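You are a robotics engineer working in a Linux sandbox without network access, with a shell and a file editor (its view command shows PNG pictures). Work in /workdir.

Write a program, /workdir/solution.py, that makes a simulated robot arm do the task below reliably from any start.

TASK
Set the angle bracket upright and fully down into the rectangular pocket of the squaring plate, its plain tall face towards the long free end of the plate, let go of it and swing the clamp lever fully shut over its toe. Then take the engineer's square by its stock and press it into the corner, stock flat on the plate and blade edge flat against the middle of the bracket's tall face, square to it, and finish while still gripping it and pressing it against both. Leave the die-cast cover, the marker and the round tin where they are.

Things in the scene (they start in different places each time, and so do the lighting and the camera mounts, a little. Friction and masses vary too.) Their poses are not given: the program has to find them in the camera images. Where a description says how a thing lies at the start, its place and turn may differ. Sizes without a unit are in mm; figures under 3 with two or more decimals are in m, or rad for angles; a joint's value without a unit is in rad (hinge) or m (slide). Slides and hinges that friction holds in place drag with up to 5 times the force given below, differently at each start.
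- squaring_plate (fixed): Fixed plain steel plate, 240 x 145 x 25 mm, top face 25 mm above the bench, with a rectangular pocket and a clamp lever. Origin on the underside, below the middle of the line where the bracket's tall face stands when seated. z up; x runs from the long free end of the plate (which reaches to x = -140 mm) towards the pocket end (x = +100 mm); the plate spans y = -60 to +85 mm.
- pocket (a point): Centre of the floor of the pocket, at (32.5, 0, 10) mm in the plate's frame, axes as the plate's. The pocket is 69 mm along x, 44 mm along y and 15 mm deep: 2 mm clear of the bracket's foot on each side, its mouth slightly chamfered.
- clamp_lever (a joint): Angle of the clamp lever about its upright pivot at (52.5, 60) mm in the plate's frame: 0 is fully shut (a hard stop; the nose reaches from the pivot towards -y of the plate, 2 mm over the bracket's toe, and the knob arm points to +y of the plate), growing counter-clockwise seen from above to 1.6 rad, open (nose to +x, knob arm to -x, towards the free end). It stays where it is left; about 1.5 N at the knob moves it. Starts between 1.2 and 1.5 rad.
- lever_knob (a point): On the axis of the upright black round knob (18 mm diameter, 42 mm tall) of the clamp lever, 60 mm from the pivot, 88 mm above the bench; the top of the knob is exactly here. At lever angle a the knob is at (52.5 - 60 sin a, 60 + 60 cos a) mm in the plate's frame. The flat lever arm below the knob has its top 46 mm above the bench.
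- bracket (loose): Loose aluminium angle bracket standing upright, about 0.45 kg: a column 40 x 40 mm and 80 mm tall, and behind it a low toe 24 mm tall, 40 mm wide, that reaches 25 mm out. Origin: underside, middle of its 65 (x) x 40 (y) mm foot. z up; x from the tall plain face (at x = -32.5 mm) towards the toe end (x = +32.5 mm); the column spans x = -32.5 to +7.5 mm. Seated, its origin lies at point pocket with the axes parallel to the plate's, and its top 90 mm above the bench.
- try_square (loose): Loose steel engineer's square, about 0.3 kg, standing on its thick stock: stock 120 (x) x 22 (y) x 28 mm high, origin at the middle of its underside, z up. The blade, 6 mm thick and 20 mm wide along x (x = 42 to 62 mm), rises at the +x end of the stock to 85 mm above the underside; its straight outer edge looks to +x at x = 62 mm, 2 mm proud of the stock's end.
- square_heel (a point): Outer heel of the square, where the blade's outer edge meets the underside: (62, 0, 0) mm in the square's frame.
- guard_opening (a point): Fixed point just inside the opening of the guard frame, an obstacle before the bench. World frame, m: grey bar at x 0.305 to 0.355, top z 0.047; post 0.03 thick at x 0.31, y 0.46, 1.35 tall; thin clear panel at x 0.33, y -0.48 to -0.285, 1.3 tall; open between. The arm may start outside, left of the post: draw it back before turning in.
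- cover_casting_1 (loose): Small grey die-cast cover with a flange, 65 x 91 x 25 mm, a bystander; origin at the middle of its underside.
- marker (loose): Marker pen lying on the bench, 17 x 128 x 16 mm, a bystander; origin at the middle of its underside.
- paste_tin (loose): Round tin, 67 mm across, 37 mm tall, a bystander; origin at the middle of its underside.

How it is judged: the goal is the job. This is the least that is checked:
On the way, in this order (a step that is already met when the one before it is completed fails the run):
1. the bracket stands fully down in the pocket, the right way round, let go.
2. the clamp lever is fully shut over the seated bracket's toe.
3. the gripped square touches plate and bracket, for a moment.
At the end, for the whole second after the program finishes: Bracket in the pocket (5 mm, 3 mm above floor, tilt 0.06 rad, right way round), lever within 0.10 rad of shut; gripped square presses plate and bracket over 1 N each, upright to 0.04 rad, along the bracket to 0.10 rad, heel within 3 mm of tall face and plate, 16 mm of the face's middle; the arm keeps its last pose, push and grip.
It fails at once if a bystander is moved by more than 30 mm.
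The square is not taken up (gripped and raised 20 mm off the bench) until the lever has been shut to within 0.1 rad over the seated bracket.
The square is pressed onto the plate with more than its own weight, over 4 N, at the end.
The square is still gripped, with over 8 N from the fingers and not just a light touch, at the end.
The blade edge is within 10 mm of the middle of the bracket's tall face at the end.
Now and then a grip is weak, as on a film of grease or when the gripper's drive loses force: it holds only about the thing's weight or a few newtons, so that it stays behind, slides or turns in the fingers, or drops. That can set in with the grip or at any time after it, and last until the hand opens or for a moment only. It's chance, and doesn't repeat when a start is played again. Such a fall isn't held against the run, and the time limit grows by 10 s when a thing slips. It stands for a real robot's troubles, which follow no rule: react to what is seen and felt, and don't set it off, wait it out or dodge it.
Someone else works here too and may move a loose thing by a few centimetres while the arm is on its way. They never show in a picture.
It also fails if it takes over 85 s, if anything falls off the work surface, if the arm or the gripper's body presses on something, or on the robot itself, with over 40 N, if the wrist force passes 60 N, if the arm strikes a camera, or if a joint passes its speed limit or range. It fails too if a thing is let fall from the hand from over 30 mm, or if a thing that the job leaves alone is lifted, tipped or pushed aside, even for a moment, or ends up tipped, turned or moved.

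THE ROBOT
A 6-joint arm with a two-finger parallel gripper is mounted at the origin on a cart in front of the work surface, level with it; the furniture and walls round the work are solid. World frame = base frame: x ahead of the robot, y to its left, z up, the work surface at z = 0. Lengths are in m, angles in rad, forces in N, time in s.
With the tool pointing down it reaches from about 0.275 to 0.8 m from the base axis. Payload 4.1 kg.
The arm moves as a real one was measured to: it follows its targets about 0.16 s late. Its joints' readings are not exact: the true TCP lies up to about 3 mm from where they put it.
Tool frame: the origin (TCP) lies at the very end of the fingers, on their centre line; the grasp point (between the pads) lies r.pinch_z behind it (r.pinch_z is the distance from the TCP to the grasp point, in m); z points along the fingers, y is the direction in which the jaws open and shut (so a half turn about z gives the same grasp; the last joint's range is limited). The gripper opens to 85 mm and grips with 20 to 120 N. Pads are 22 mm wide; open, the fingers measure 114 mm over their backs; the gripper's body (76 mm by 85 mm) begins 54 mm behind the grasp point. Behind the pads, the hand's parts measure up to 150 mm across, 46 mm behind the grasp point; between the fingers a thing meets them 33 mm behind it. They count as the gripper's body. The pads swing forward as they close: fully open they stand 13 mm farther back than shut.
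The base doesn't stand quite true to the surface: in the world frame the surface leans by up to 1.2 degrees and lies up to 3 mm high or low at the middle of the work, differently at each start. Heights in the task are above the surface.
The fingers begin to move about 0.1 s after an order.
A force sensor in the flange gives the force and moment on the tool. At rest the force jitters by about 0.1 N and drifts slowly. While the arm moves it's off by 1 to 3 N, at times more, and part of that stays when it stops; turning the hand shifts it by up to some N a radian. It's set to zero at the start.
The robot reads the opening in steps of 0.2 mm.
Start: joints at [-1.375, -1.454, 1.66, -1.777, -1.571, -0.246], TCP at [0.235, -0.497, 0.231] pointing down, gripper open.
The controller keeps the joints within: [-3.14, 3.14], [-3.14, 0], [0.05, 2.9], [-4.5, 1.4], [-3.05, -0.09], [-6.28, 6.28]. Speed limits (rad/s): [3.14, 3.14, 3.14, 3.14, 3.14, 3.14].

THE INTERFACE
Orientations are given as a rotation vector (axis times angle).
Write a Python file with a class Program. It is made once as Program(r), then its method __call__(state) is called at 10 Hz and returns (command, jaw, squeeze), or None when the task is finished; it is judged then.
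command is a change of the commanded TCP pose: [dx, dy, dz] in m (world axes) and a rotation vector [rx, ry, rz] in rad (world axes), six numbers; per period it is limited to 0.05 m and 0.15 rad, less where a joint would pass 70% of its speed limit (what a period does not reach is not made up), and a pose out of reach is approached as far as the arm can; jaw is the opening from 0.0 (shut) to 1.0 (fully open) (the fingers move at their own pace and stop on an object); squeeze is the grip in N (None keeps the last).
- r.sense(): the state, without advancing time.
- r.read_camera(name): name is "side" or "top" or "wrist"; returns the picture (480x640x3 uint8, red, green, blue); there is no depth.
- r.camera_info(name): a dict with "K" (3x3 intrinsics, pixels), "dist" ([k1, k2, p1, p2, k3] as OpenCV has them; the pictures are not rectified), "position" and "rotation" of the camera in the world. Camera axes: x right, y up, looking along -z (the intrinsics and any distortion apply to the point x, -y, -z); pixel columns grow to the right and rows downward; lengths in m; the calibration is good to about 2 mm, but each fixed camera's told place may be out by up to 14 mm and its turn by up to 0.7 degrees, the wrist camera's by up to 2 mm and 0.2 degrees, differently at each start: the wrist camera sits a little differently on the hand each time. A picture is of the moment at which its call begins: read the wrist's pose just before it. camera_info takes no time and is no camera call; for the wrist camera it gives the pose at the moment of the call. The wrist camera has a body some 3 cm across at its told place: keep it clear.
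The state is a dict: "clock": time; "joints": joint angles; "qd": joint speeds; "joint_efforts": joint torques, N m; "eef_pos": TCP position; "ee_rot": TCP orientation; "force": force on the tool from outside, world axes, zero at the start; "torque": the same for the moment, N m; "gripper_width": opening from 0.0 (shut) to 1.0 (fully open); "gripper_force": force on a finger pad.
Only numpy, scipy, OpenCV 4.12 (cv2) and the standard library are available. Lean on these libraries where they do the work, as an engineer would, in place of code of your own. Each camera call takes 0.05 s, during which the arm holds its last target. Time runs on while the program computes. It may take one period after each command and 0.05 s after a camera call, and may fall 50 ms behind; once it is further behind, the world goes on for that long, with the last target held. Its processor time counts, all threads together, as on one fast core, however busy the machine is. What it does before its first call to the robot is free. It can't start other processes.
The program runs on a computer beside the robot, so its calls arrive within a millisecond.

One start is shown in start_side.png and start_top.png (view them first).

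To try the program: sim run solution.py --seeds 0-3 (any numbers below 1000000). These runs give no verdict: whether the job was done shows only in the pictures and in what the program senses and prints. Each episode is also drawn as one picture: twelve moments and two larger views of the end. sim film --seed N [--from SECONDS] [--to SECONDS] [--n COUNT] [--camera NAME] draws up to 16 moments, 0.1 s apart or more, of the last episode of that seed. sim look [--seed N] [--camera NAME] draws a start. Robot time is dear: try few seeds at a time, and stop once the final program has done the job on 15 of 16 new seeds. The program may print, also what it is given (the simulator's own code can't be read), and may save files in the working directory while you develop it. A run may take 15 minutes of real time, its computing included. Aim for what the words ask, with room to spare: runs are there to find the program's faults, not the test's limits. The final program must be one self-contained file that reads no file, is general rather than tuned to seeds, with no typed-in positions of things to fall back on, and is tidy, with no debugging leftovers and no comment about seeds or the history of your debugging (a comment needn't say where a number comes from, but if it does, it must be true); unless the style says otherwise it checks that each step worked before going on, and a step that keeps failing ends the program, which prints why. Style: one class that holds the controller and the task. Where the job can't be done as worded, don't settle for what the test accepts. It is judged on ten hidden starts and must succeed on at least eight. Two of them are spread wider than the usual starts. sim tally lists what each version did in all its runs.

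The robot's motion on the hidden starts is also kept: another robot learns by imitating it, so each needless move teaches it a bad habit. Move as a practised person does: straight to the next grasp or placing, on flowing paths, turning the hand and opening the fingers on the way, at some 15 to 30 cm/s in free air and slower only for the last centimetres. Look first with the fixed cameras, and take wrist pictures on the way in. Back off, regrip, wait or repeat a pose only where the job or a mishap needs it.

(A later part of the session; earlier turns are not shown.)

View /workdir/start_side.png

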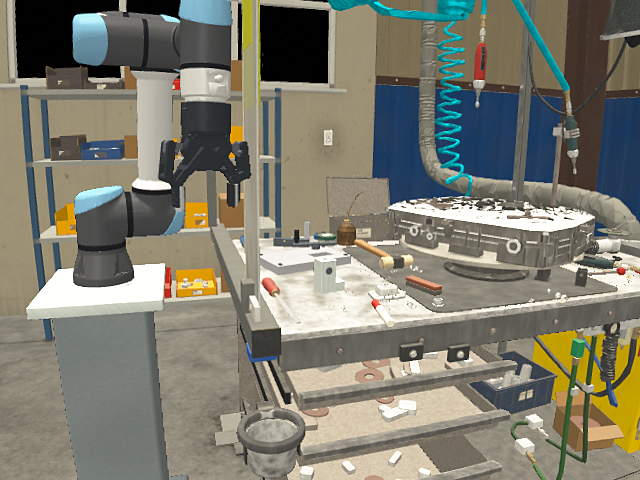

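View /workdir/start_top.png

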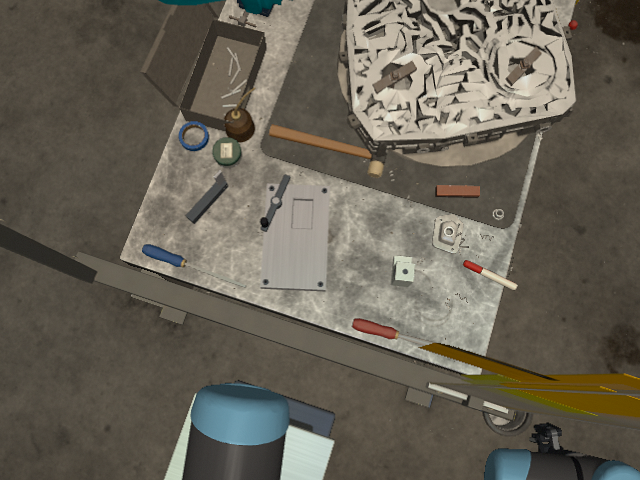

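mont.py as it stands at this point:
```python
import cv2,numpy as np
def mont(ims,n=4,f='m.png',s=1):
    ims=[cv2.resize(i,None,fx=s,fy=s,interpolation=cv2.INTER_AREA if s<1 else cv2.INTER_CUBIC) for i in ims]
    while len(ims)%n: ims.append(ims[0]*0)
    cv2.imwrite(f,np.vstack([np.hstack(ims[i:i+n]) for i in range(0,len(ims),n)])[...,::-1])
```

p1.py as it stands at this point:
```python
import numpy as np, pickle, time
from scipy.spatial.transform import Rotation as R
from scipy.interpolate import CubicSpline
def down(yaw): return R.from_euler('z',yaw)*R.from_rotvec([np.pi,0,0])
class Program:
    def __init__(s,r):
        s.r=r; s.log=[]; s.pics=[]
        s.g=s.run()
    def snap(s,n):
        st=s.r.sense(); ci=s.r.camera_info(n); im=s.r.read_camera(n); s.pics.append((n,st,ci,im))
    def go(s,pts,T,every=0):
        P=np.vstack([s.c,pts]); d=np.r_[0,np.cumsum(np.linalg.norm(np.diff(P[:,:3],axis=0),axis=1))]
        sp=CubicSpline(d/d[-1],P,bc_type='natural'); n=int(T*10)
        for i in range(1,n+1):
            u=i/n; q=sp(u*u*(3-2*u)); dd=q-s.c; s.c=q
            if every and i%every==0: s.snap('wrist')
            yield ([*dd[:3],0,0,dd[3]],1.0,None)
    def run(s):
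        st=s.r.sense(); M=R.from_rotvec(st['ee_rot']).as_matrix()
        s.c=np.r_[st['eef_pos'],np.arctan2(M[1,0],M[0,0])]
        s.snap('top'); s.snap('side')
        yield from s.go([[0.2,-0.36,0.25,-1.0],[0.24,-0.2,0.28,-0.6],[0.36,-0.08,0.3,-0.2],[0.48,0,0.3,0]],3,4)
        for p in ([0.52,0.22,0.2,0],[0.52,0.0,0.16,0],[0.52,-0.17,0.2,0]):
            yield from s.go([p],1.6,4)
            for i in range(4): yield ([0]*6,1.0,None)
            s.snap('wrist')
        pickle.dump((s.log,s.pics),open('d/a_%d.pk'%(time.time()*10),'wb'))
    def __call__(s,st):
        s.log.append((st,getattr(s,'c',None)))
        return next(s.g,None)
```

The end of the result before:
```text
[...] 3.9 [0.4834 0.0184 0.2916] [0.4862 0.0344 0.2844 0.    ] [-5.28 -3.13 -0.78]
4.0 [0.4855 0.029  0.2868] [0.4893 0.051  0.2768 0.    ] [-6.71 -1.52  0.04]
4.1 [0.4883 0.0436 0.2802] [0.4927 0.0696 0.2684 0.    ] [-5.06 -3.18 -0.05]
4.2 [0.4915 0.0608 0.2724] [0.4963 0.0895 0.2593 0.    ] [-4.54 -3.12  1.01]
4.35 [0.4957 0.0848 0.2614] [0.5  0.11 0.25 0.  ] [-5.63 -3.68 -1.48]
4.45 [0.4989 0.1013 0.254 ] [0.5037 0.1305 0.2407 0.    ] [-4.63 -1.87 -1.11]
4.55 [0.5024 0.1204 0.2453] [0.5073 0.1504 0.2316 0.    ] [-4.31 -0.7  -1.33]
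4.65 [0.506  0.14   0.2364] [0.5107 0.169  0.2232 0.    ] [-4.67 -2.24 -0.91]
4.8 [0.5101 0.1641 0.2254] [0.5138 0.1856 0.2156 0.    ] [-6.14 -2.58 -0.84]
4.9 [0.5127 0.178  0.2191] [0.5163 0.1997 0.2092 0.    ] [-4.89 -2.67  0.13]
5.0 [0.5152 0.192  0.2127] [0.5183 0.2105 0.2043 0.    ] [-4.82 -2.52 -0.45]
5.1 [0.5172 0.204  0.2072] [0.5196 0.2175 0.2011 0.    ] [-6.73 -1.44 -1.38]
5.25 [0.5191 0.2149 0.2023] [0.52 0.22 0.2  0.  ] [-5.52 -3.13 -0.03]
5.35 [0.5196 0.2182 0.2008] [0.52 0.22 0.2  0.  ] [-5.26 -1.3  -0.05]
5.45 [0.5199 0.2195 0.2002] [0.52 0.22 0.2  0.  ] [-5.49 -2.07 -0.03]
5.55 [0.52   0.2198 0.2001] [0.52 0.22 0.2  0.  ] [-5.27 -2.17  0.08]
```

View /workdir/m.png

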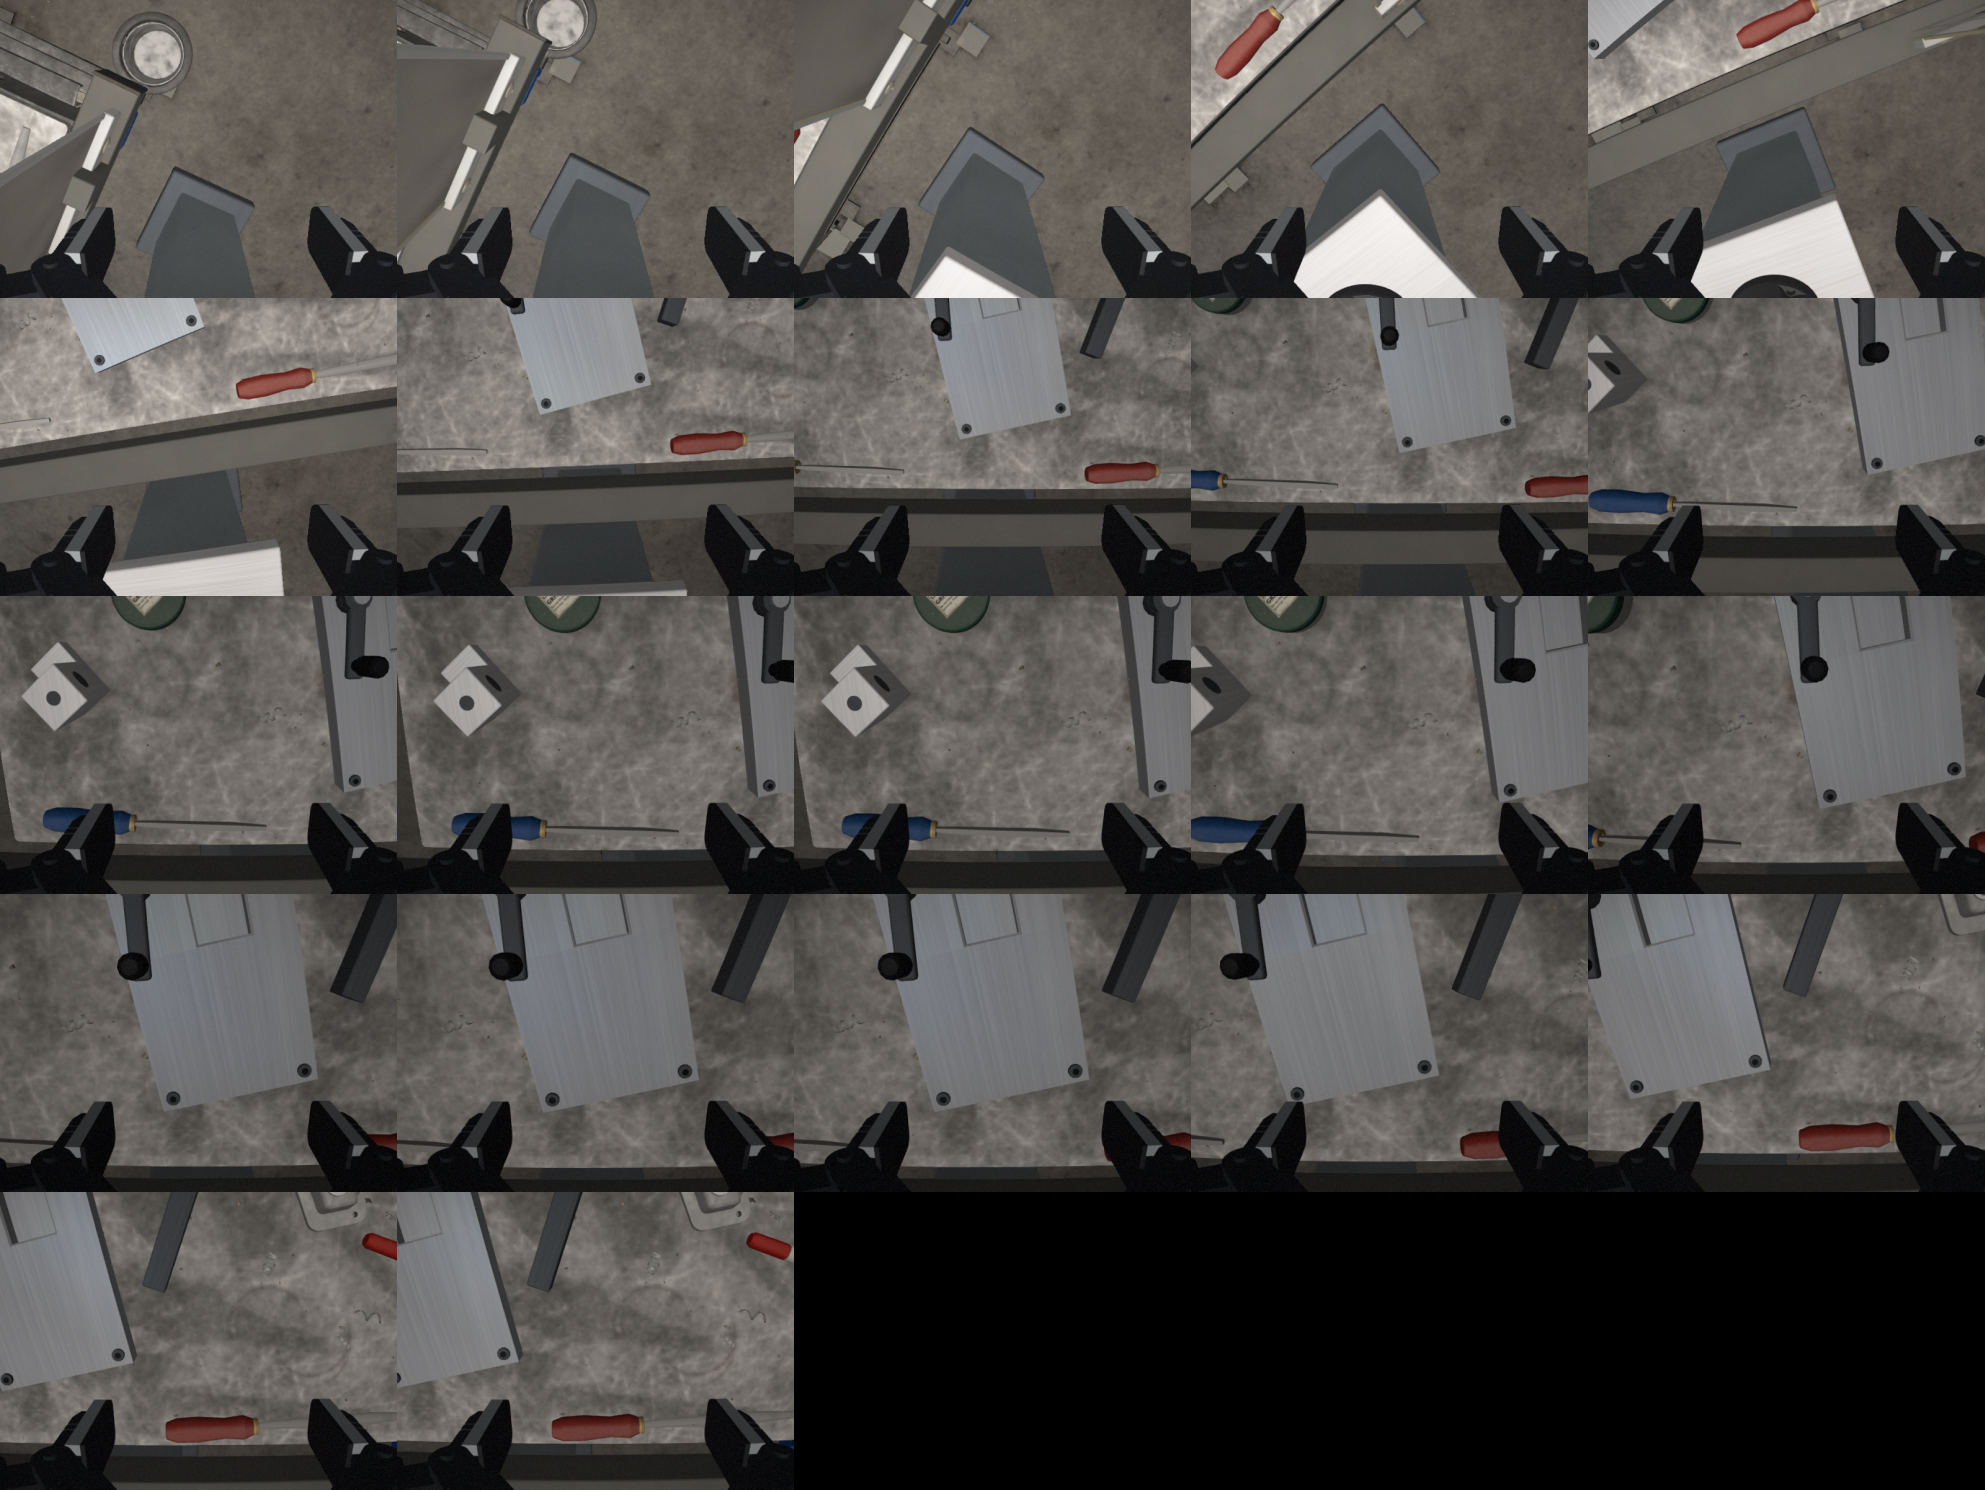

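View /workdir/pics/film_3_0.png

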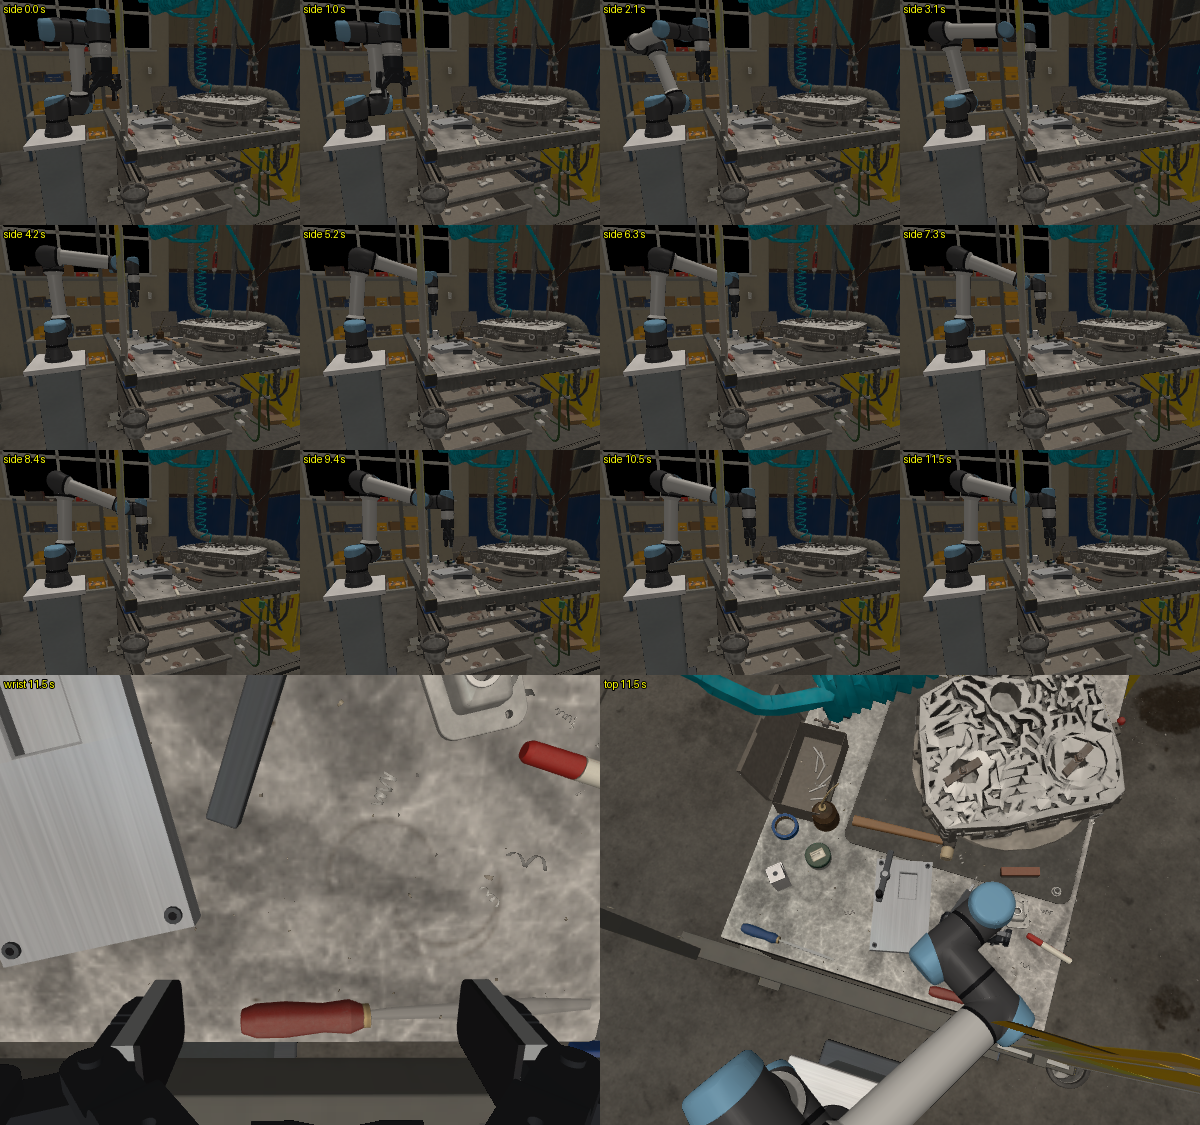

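```bash
cd /workdir; cat > p2.py <<'E'
import numpy as np, pickle, time
class Program:
    def __init__(s,r):
        P=[(n,r.sense(),r.camera_info(n),r.read_camera(n)) for n in ('top','side')]
        pickle.dump(P,open('d/t_%d.pk'%int(abs(P[0][2]['position'][0])*1e7),'wb')); print(int(abs(P[0][2]['position'][0])*1e7))
    def __call__(s,st): return None
E
sim run p2.py --seeds 2-25 > t.log; grep -A3 '^seed' t.log | grep -E '^seed|^    [0-9]' | paste - - | head -30
cat > geo.py <<'E'
import numpy as np,cv2
from scipy.spatial.transform import Rotation as R
def proj(ci,P):
    M=R.from_rotvec(ci['rotation']).as_matrix()*[1,-1,-1]
    q=(P-ci['position'])@M; x=q[...,:2]/q[...,2:]
    r2=(x*x).sum(-1,keepdims=True); x=x*(1+ci['dist'][0]*r2)
    return x*[ci['K'][0,0],ci['K'][1,1]]+ci['K'][:2,2]
def rect(ci,im,z=0,s=.001,x0=.3,x1=.8,y0=-.4,y1=.5):
    X,Y=np.meshgrid(np.arange(x1,x0,-s),np.arange(y1,y0,-s),indexing='ij')
    uv=proj(ci,np.stack([X,Y,X*0+z],-1)).astype('f4')
    return cv2.remap(im,uv[...,0],uv[...,1],cv2.INTER_CUBIC)
E
python3 -c "
import pickle,glob
from mont import *; from geo import *
o=[]
for f in sorted(glob.glob('d/t_*')):
    p=pickle.load(open(f,'rb')); a=rect(p[0][2],p[0][3],0.02,.002)
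    a[::50,:,0]=255;a[:,::50,0]=255
    o.append(a)
mont(o,4)
"
```

View /workdir/m.png

```text
seed 2: ran (1.4 s)	    2765182
seed 3: ran (1.4 s)	    2683675
seed 4: ran (1.4 s)	    3074582
seed 5: ran (1.4 s)	    2680513
seed 6: ran (1.4 s)	    2916192
seed 7: ran (1.4 s)	    2741958
seed 8: ran (1.4 s)	    2771974
seed 9: ran (1.4 s)	    2880281
seed 10: ran (1.4 s)	    3009290
seed 11: ran (1.4 s)	    2549274
seed 12: ran (1.4 s)	    2516756
seed 13: ran (1.4 s)	    3093559
seed 14: ran (1.4 s)	    2549605
seed 15: ran (1.4 s)	    2721783
seed 16: ran (1.4 s)	    2634620
seed 17: ran (1.4 s)	    2789673
seed 18: ran (1.4 s)	    2428387
seed 19: ran (1.4 s)	    2622790
seed 20: ran (1.4 s)	    2826765
seed 21: ran (1.4 s)	    3171297
seed 22: ran (1.4 s)	    3009765
seed 23: ran (1.4 s)	    2660678
seed 24: ran (1.4 s)	    2714024
seed 25: ran (1.4 s)	    2938036
```

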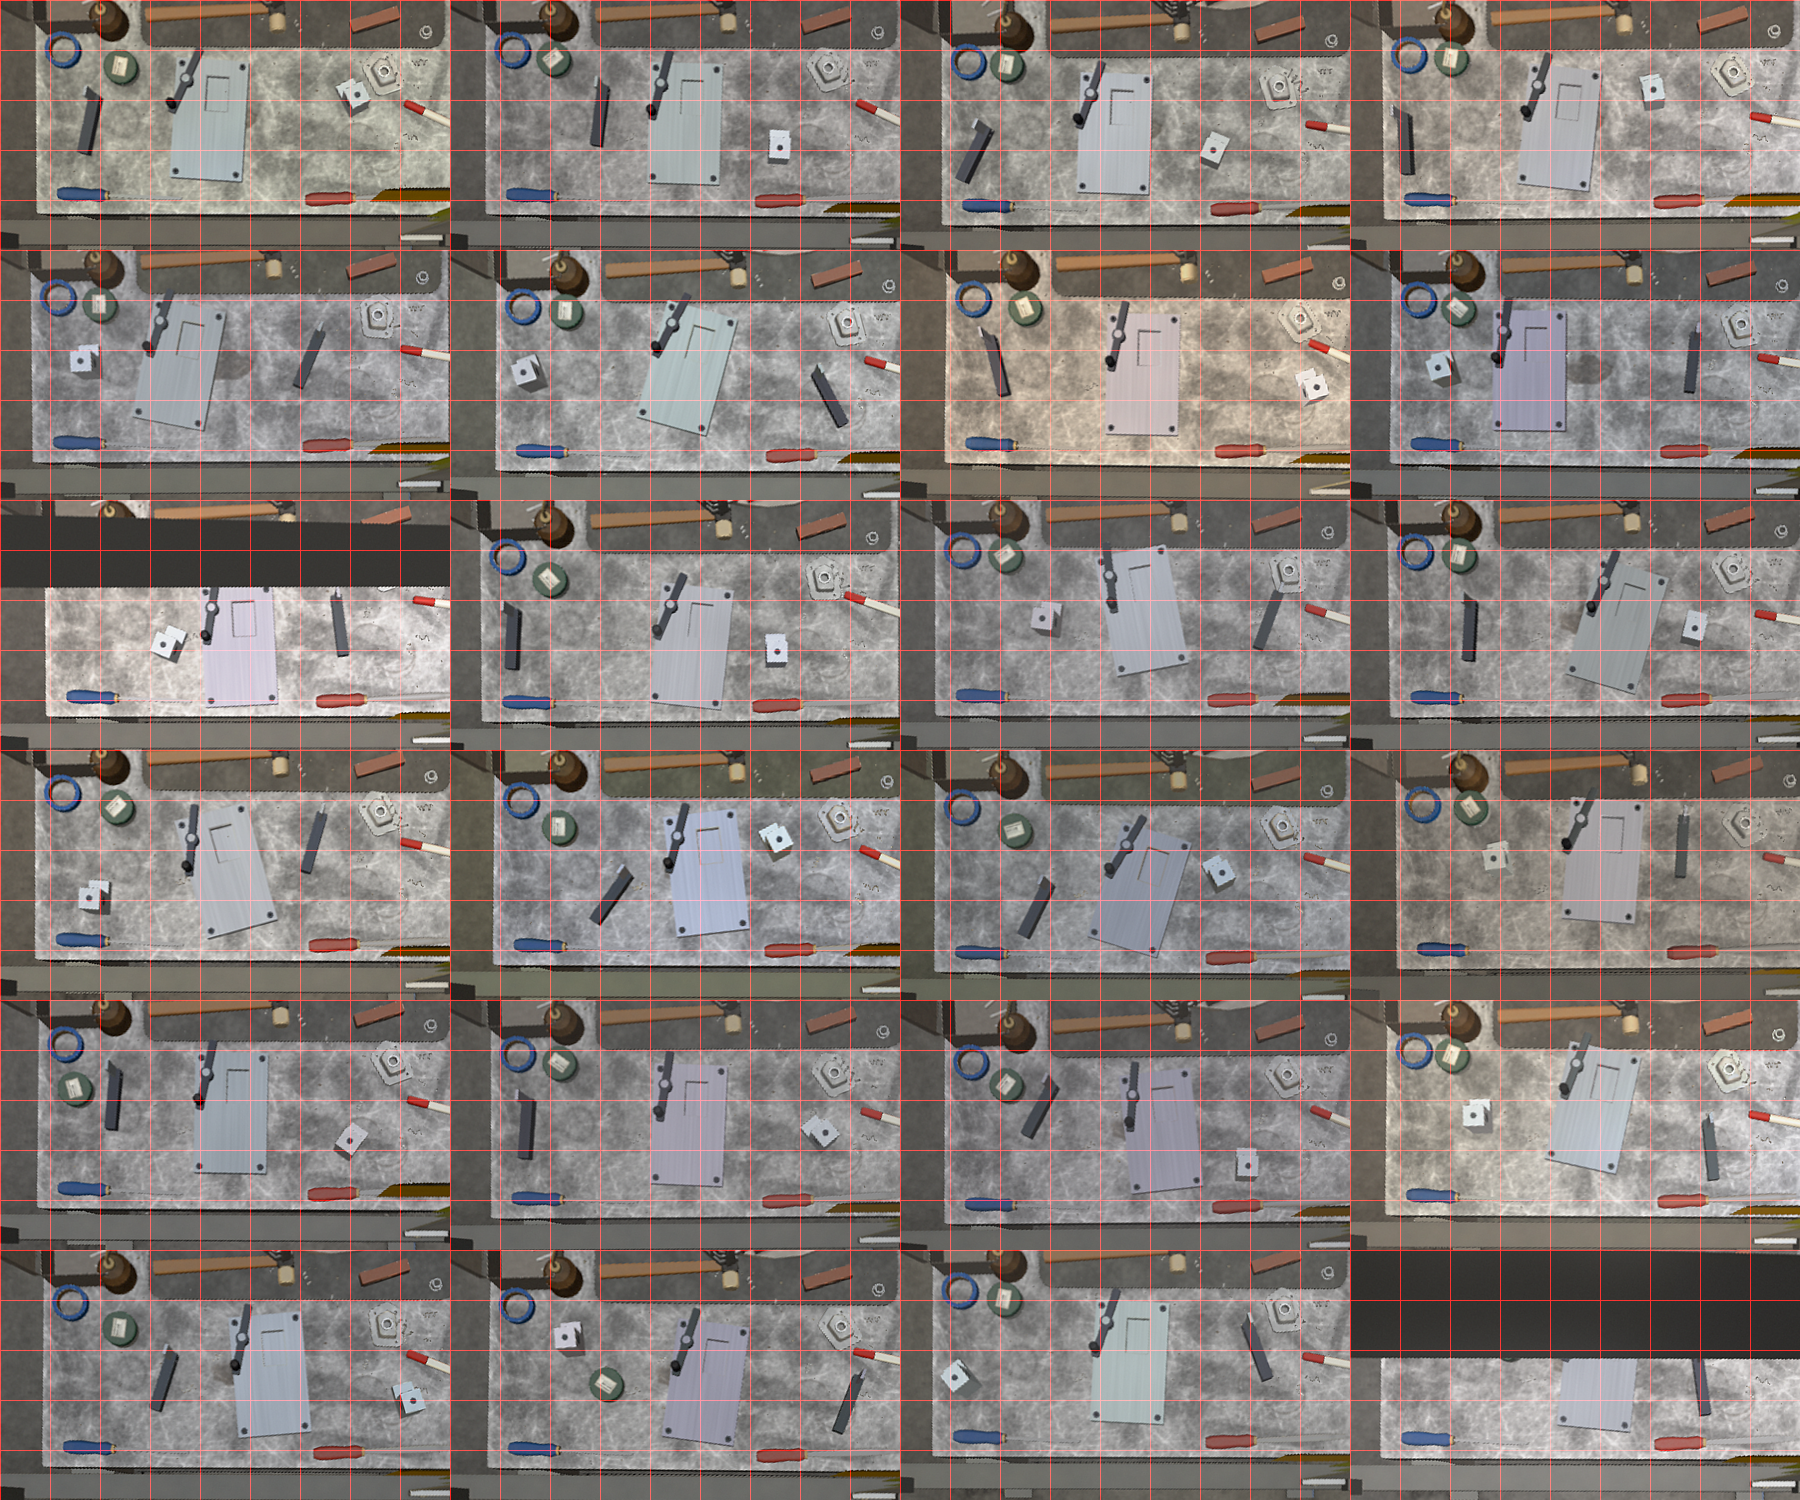

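```bash
cd /workdir; python3 - <<'E'
s=open('p1.py').read()
i=s.index("        for p in ([0.52,0.22"); j=s.index("        pickle.dump")
s=s[:i]+'''        for p in ([0.6,0.05,0.3,0],[0.6,0.05,0.16,0],[0.58,0.33,0.12,0.3],[0.62,-0.12,0.12,-0.3],[0.56,-0.17,0.15,0]):
            yield from s.go([p],1.6,0)
            for i in range(4): yield ([0]*6,1.0,None)
            s.snap('wrist')
        e0=None
        for i in range(110):
            yield ([0,-0.0015,0,0,0,0],1.0,None)
            st=s.r.sense(); e=st['joint_efforts'][0]
            if i%3==0 or (e0 is not None and abs(e-e0)>2): print(i,st['eef_pos'].round(4),st['joints'][0].round(4),st['joint_efforts'].round(1))
            if i==10: e0=e
            if e0 is not None and abs(e-e0)>6: break
        s.snap('top'); s.snap('side')
'''+s[j:].replace('d/a_','d/b_')
open('p3.py','w').write(s)
E
sim run p3.py --seeds 0
```

```text
seed 0: ran (21.1 s)
  peaks (forces smoothed over 0.04 s; joint_speed as a share of its limit): {'wrist_N': 1.62, 'joint_speed': 0.32}
  printed:
    0 [ 0.56   -0.1701  0.15  ] -0.5259 [ -1.  -32.5 -21.8  -2.5  -0.1  -0. ]
    3 [ 0.56   -0.1738  0.15  ] -0.5314 [ -0.5 -32.8 -21.6  -2.6  -0.   -0. ]
    6 [ 0.56   -0.1782  0.15  ] -0.5382 [ -0.5 -33.  -21.6  -2.5  -0.1   0.1]
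    9 [ 0.56   -0.1827  0.15  ] -0.5449 [ -0.4 -33.2 -21.7  -2.6  -0.1  -0. ]
    12 [ 0.56   -0.1872  0.15  ] -0.5516 [ -0.4 -33.3 -21.7  -2.5   0.1   0. ]
    15 [ 0.56   -0.1917  0.15  ] -0.5582 [ -0.4 -33.4 -21.8  -2.6  -0.1   0.1]
    18 [ 0.56   -0.1962  0.15  ] -0.5649 [ -0.5 -33.5 -21.7  -2.5   0.1  -0. ]
    21 [ 0.56   -0.2007  0.15  ] -0.5714 [ -0.4 -33.7 -21.7  -2.5   0.   -0. ]
    24 [ 0.56   -0.2052  0.15  ] -0.5779 [ -0.4 -33.9 -21.6  -2.6  -0.   -0. ]
    27 [ 0.56   -0.2097  0.15  ] -0.5844 [ -0.4 -34.  -21.7  -2.5  -0.   -0.1]
    30 [ 0.56   -0.2142  0.15  ] -0.5908 [ -0.5 -34.2 -21.6  -2.5  -0.1   0. ]
    33 [ 0.56   -0.2187  0.15  ] -0.5972 [ -0.5 -34.4 -21.7  -2.5   0.   -0.1]
    36 [ 0.56   -0.2232  0.15  ] -0.6035 [ -0.4 -34.5 -21.7  -2.6  -0.1   0. ]
    39 [ 0.56   -0.2277  0.15  ] -0.6098 [ -0.4 -34.7 -21.7  -2.5  -0.   -0. ]
    42 [ 0.56   -0.2323  0.15  ] -0.616 [ -0.5 -34.8 -21.8  -2.6  -0.    0. ]
    45 [ 0.56   -0.2368  0.15  ] -0.6222 [ -0.4 -35.  -21.7  -2.6  -0.    0. ]
    48 [ 0.56   -0.2412  0.15  ] -0.6283 [ -0.4 -35.2 -21.8  -2.5  -0.   -0. ]
    51 [ 0.56   -0.2457  0.15  ] -0.6344 [ -0.4 -35.4 -21.8  -2.5  -0.1  -0. ]
    54 [ 0.56   -0.2502  0.15  ] -0.6405 [ -0.4 -35.6 -21.7  -2.5  -0.   -0.1]
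    57 [ 0.56   -0.2547  0.15  ] -0.6465 [ -0.4 -35.8 -21.8  -2.6  -0.   -0.1]
    59 [ 0.5602 -0.2572  0.1501] -0.6496 [ -9.9 -34.2 -22.6  -2.6  -0.    0. ]
seed 0 drawn, picture: /workdir/pics/film_28_0.png
1 run
```

```bash
cd /workdir; python3 -c "
import pickle,glob
from mont import *
l,p=pickle.load(open(sorted(glob.glob('d/b_*'))[0],'rb'))
mont([x[3] for x in p[2:6]],2,s=1.5)
from scipy.spatial.transform import Rotation as R
for f in glob.glob('d/[ab]_*'):
  l,p=pickle.load(open(f,'rb'))
  for x in p[2:6:3]:
    M=R.from_rotvec(x[1]['ee_rot']); print(M.inv().apply(x[2]['position']-x[1]['eef_pos']),(M.inv()*R.from_rotvec(x[2]['rotation'])).as_euler('xyz',degrees=True),x[2]['K'][0],x[2]['dist'][0])
"
```

View /workdir/m.png

```text
[ 0.06948909 -0.00526208 -0.14205232] [ 1.63841763e+02 -3.41167838e-02  8.99777064e+01] [535.31256184   0.         317.18713185] -0.08837799311321463
[ 0.06948985 -0.00526089 -0.14205044] [ 1.63841635e+02 -3.40219130e-02  8.99778809e+01] [535.31256184   0.         317.18713185] -0.08837799311321463
[ 0.06948909 -0.00526208 -0.14205232] [ 1.63841763e+02 -3.41167838e-02  8.99777064e+01] [535.31256184   0.         317.18713185] -0.08837799311321463
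[ 0.06948985 -0.00526089 -0.14205044] [ 1.63841635e+02 -3.40219130e-02  8.99778809e+01] [535.31256184   0.         317.18713185] -0.08837799311321463
[ 0.06948623 -0.00526239 -0.14205737] [ 1.63842263e+02 -3.32822927e-02  8.99776768e+01] [535.31256184   0.         317.18713185] -0.08837799311321463
[ 0.06948917 -0.00526045 -0.14204802] [ 1.63841625e+02 -3.40361259e-02  8.99784157e+01] [535.31256184   0.         317.18713185] -0.08837799311321463
```

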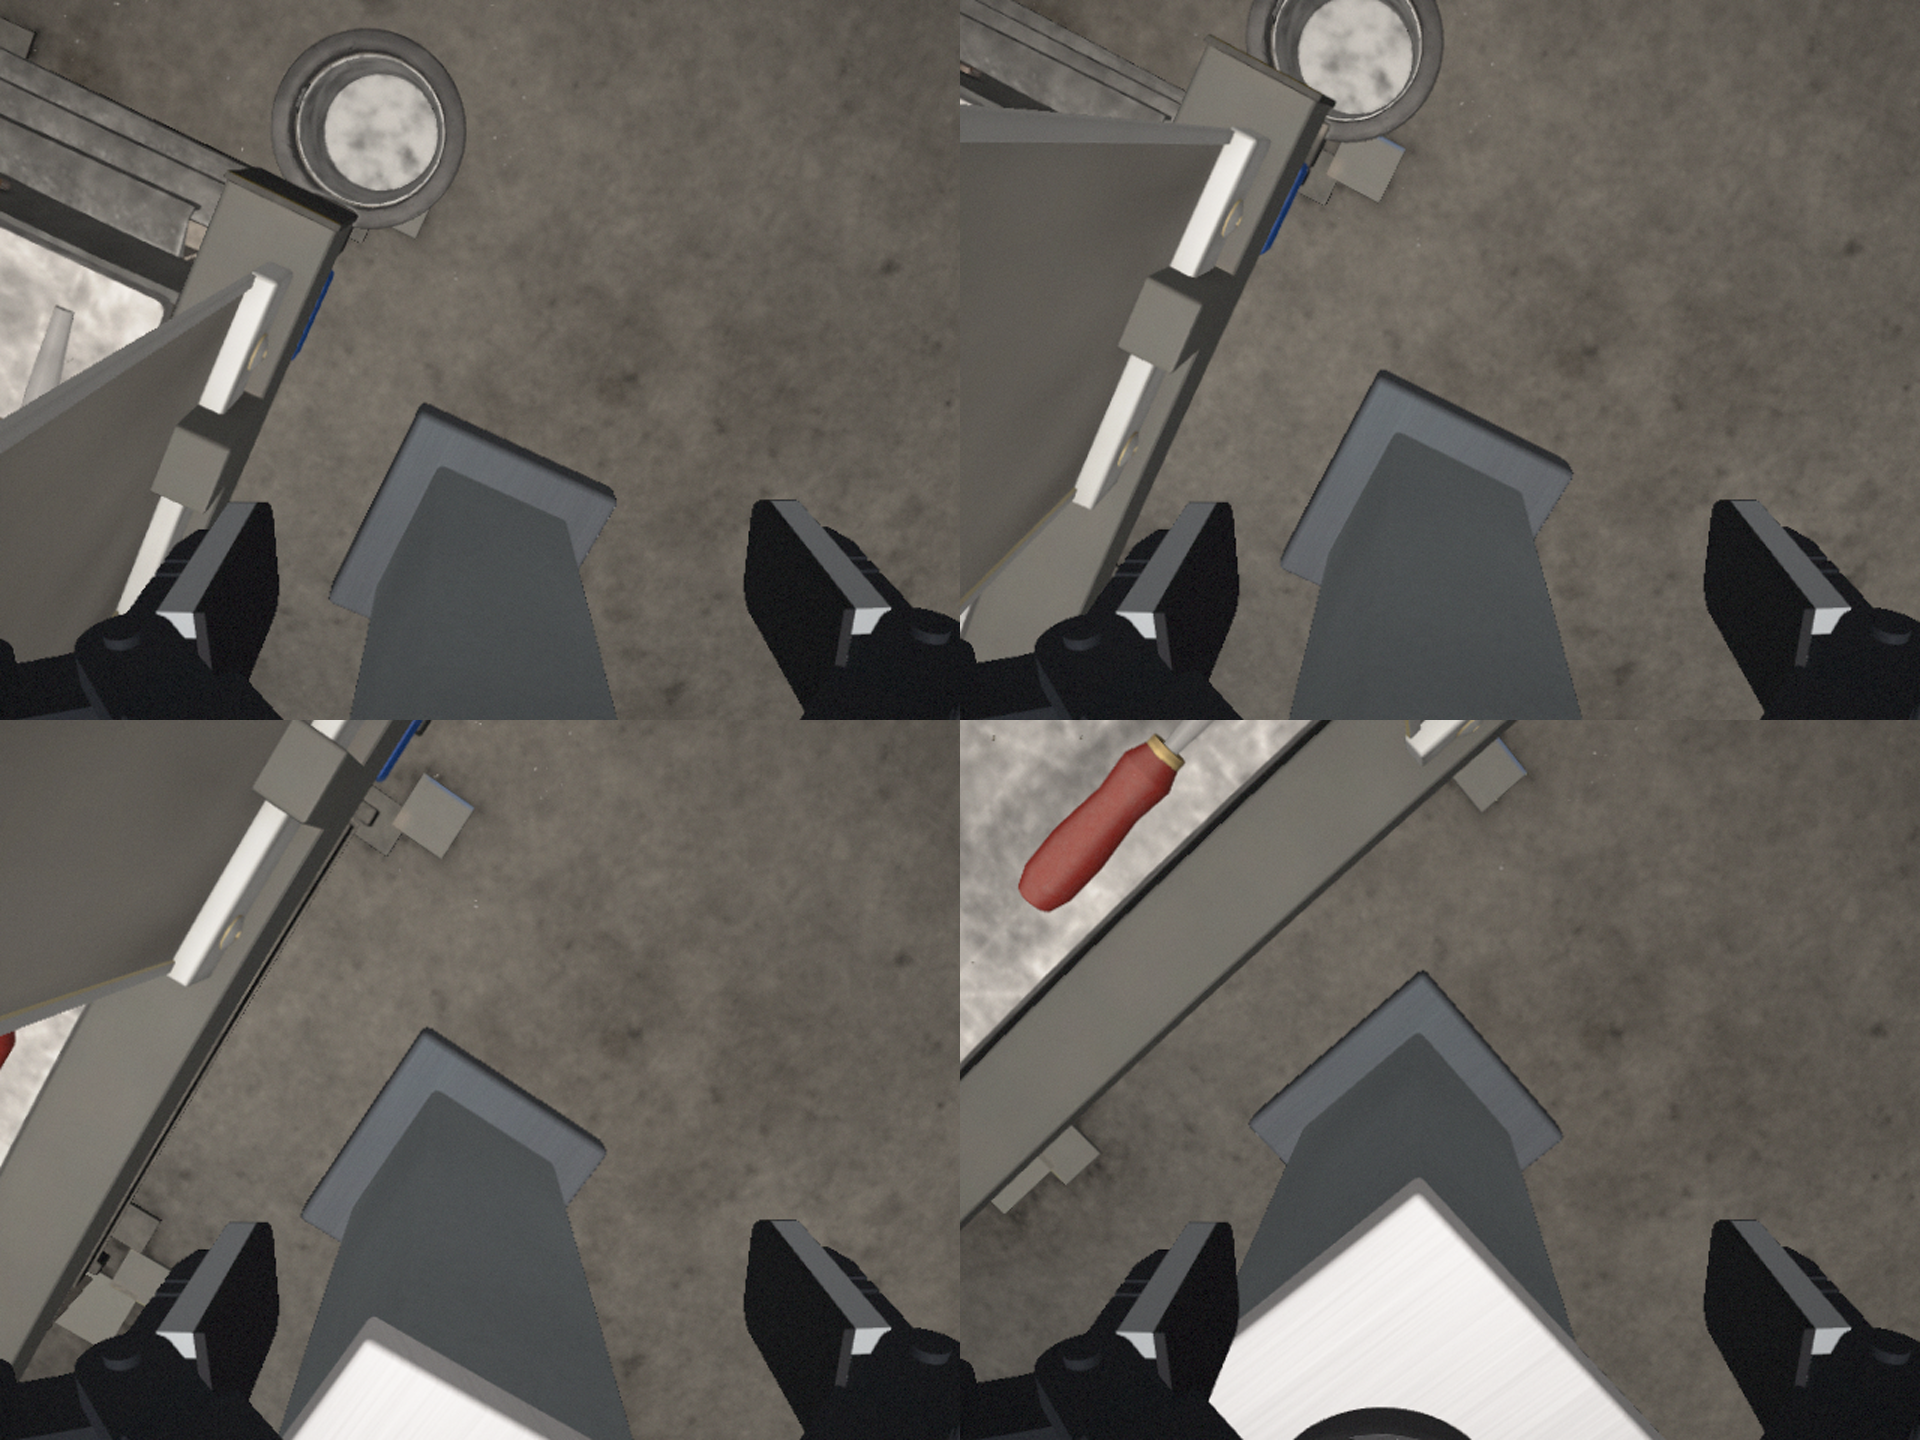

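```bash
cd /workdir; python3 -c "
import pickle,glob
from mont import *
l,p=pickle.load(open(sorted(glob.glob('d/b_*'))[0],'rb'))
mont([x[3] for x in p[9:13]],2,s=1.5)
"
```

View /workdir/m.png

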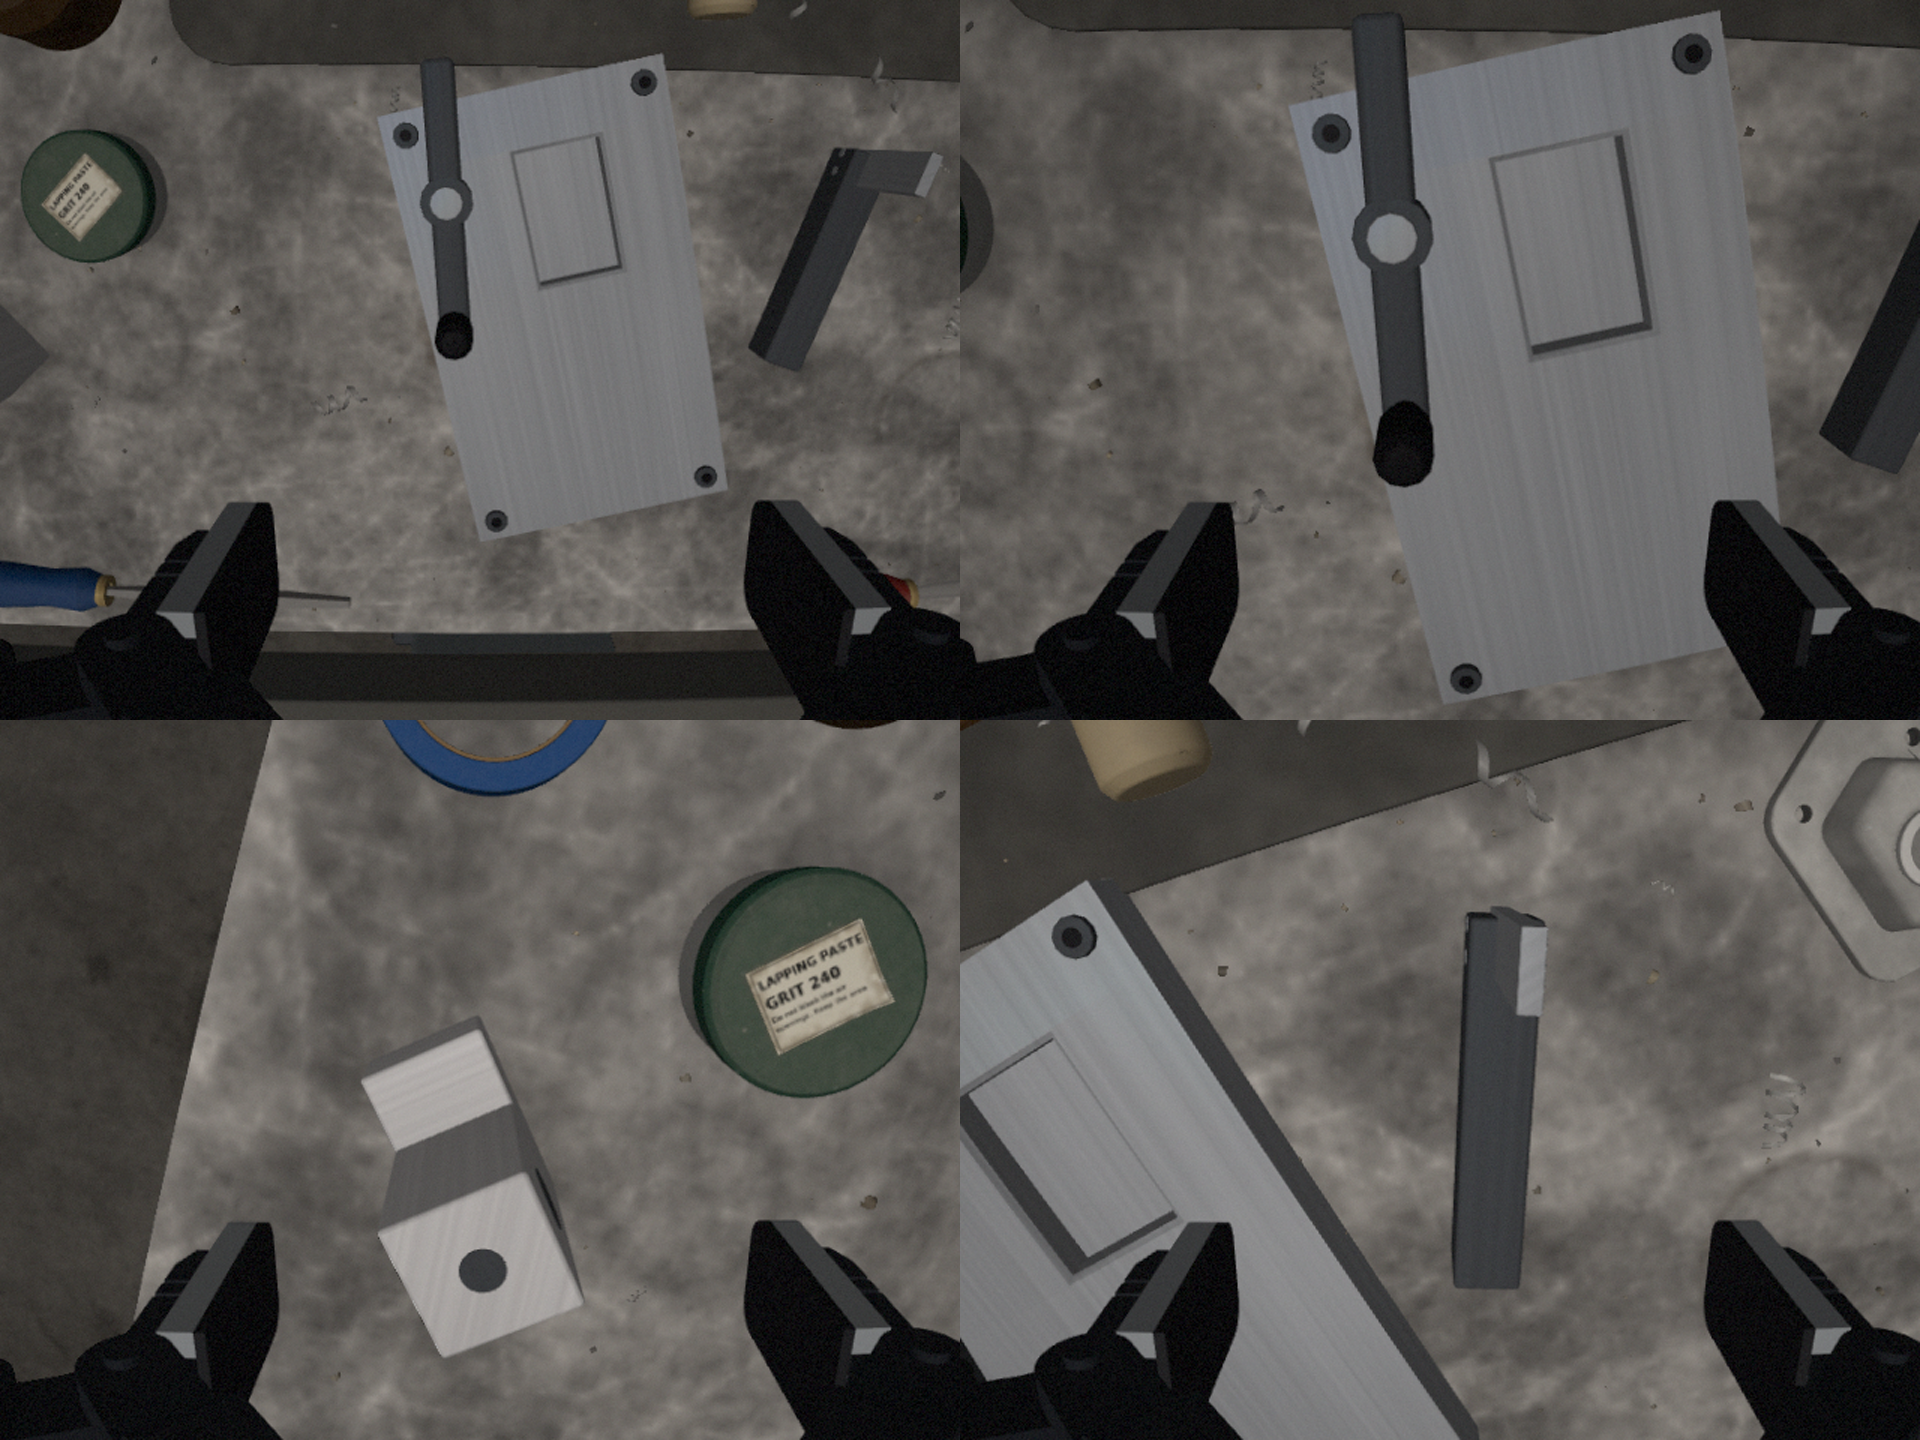

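```bash
cd /workdir; cat > meas.py <<'E'
import pickle,glob
from mont import *; from geo import *
from scipy.optimize import least_squares
l,p=pickle.load(open(sorted(glob.glob('d/b_*'))[0],'rb'))
def fit(ci,P,uv,x0):
    f=lambda x:np.r_[(proj(ci,R.from_rotvec(x[3:]).apply(P)+x[:3])-uv).ravel(),x[3:5]*30]
    r=least_squares(f,x0); print(r.x.round(4),r.fun.round(2)); return r.x
def rec(ci,im,x,z,xr,yr,s=.00025):
    X,Y=np.meshgrid(np.arange(xr[1],xr[0],-s),np.arange(yr[1],yr[0],-s),indexing='ij')
    P=np.stack([X,Y,X*0+z],-1); uv=proj(ci,P@R.from_rotvec(x[3:]).as_matrix().T+x[:3]).astype('f4')
    o=cv2.remap(im,uv[...,0],uv[...,1],cv2.INTER_CUBIC); o=np.clip(o*1.6,0,255).astype('u1'); o[::40,::4]=(255,0,0); o[::4,::40]=(255,0,0); return o
P=np.array([[.1,.085,.025],[.1,-.06,.025],[-.14,-.06,.025],[-.14,.085,.025]])
x=fit(p[9][2],P,(np.array([[377,117],[663,54],[728,490],[481,542]])+.5)/1.5-.5,[.6,0,0,0,0,0])
x=fit(p[10][2],P[[0,1,3]],(np.array([[329,105],[759,10],[484,705]])+.5)/1.5-.5,x)
mont([rec(p[10][2],p[10][3],x,z,(-.15,.13),(-.07,.1)) for z in (.025,.046)],2)
E
python3 meas.py
```

View /workdir/m.png

```text
[5.980e-01 4.000e-04 1.500e-03 1.290e-02 3.900e-03 2.177e-01] [ 0.18  0.37  0.03 -0.28  0.14 -0.03 -0.37 -0.07  0.39  0.12]
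[ 5.993e-01 -3.000e-04  1.100e-03  1.200e-02  1.380e-02  2.181e-01] [ 0.06  0.18  0.05 -0.15 -0.12 -0.04  0.36  0.41]
```

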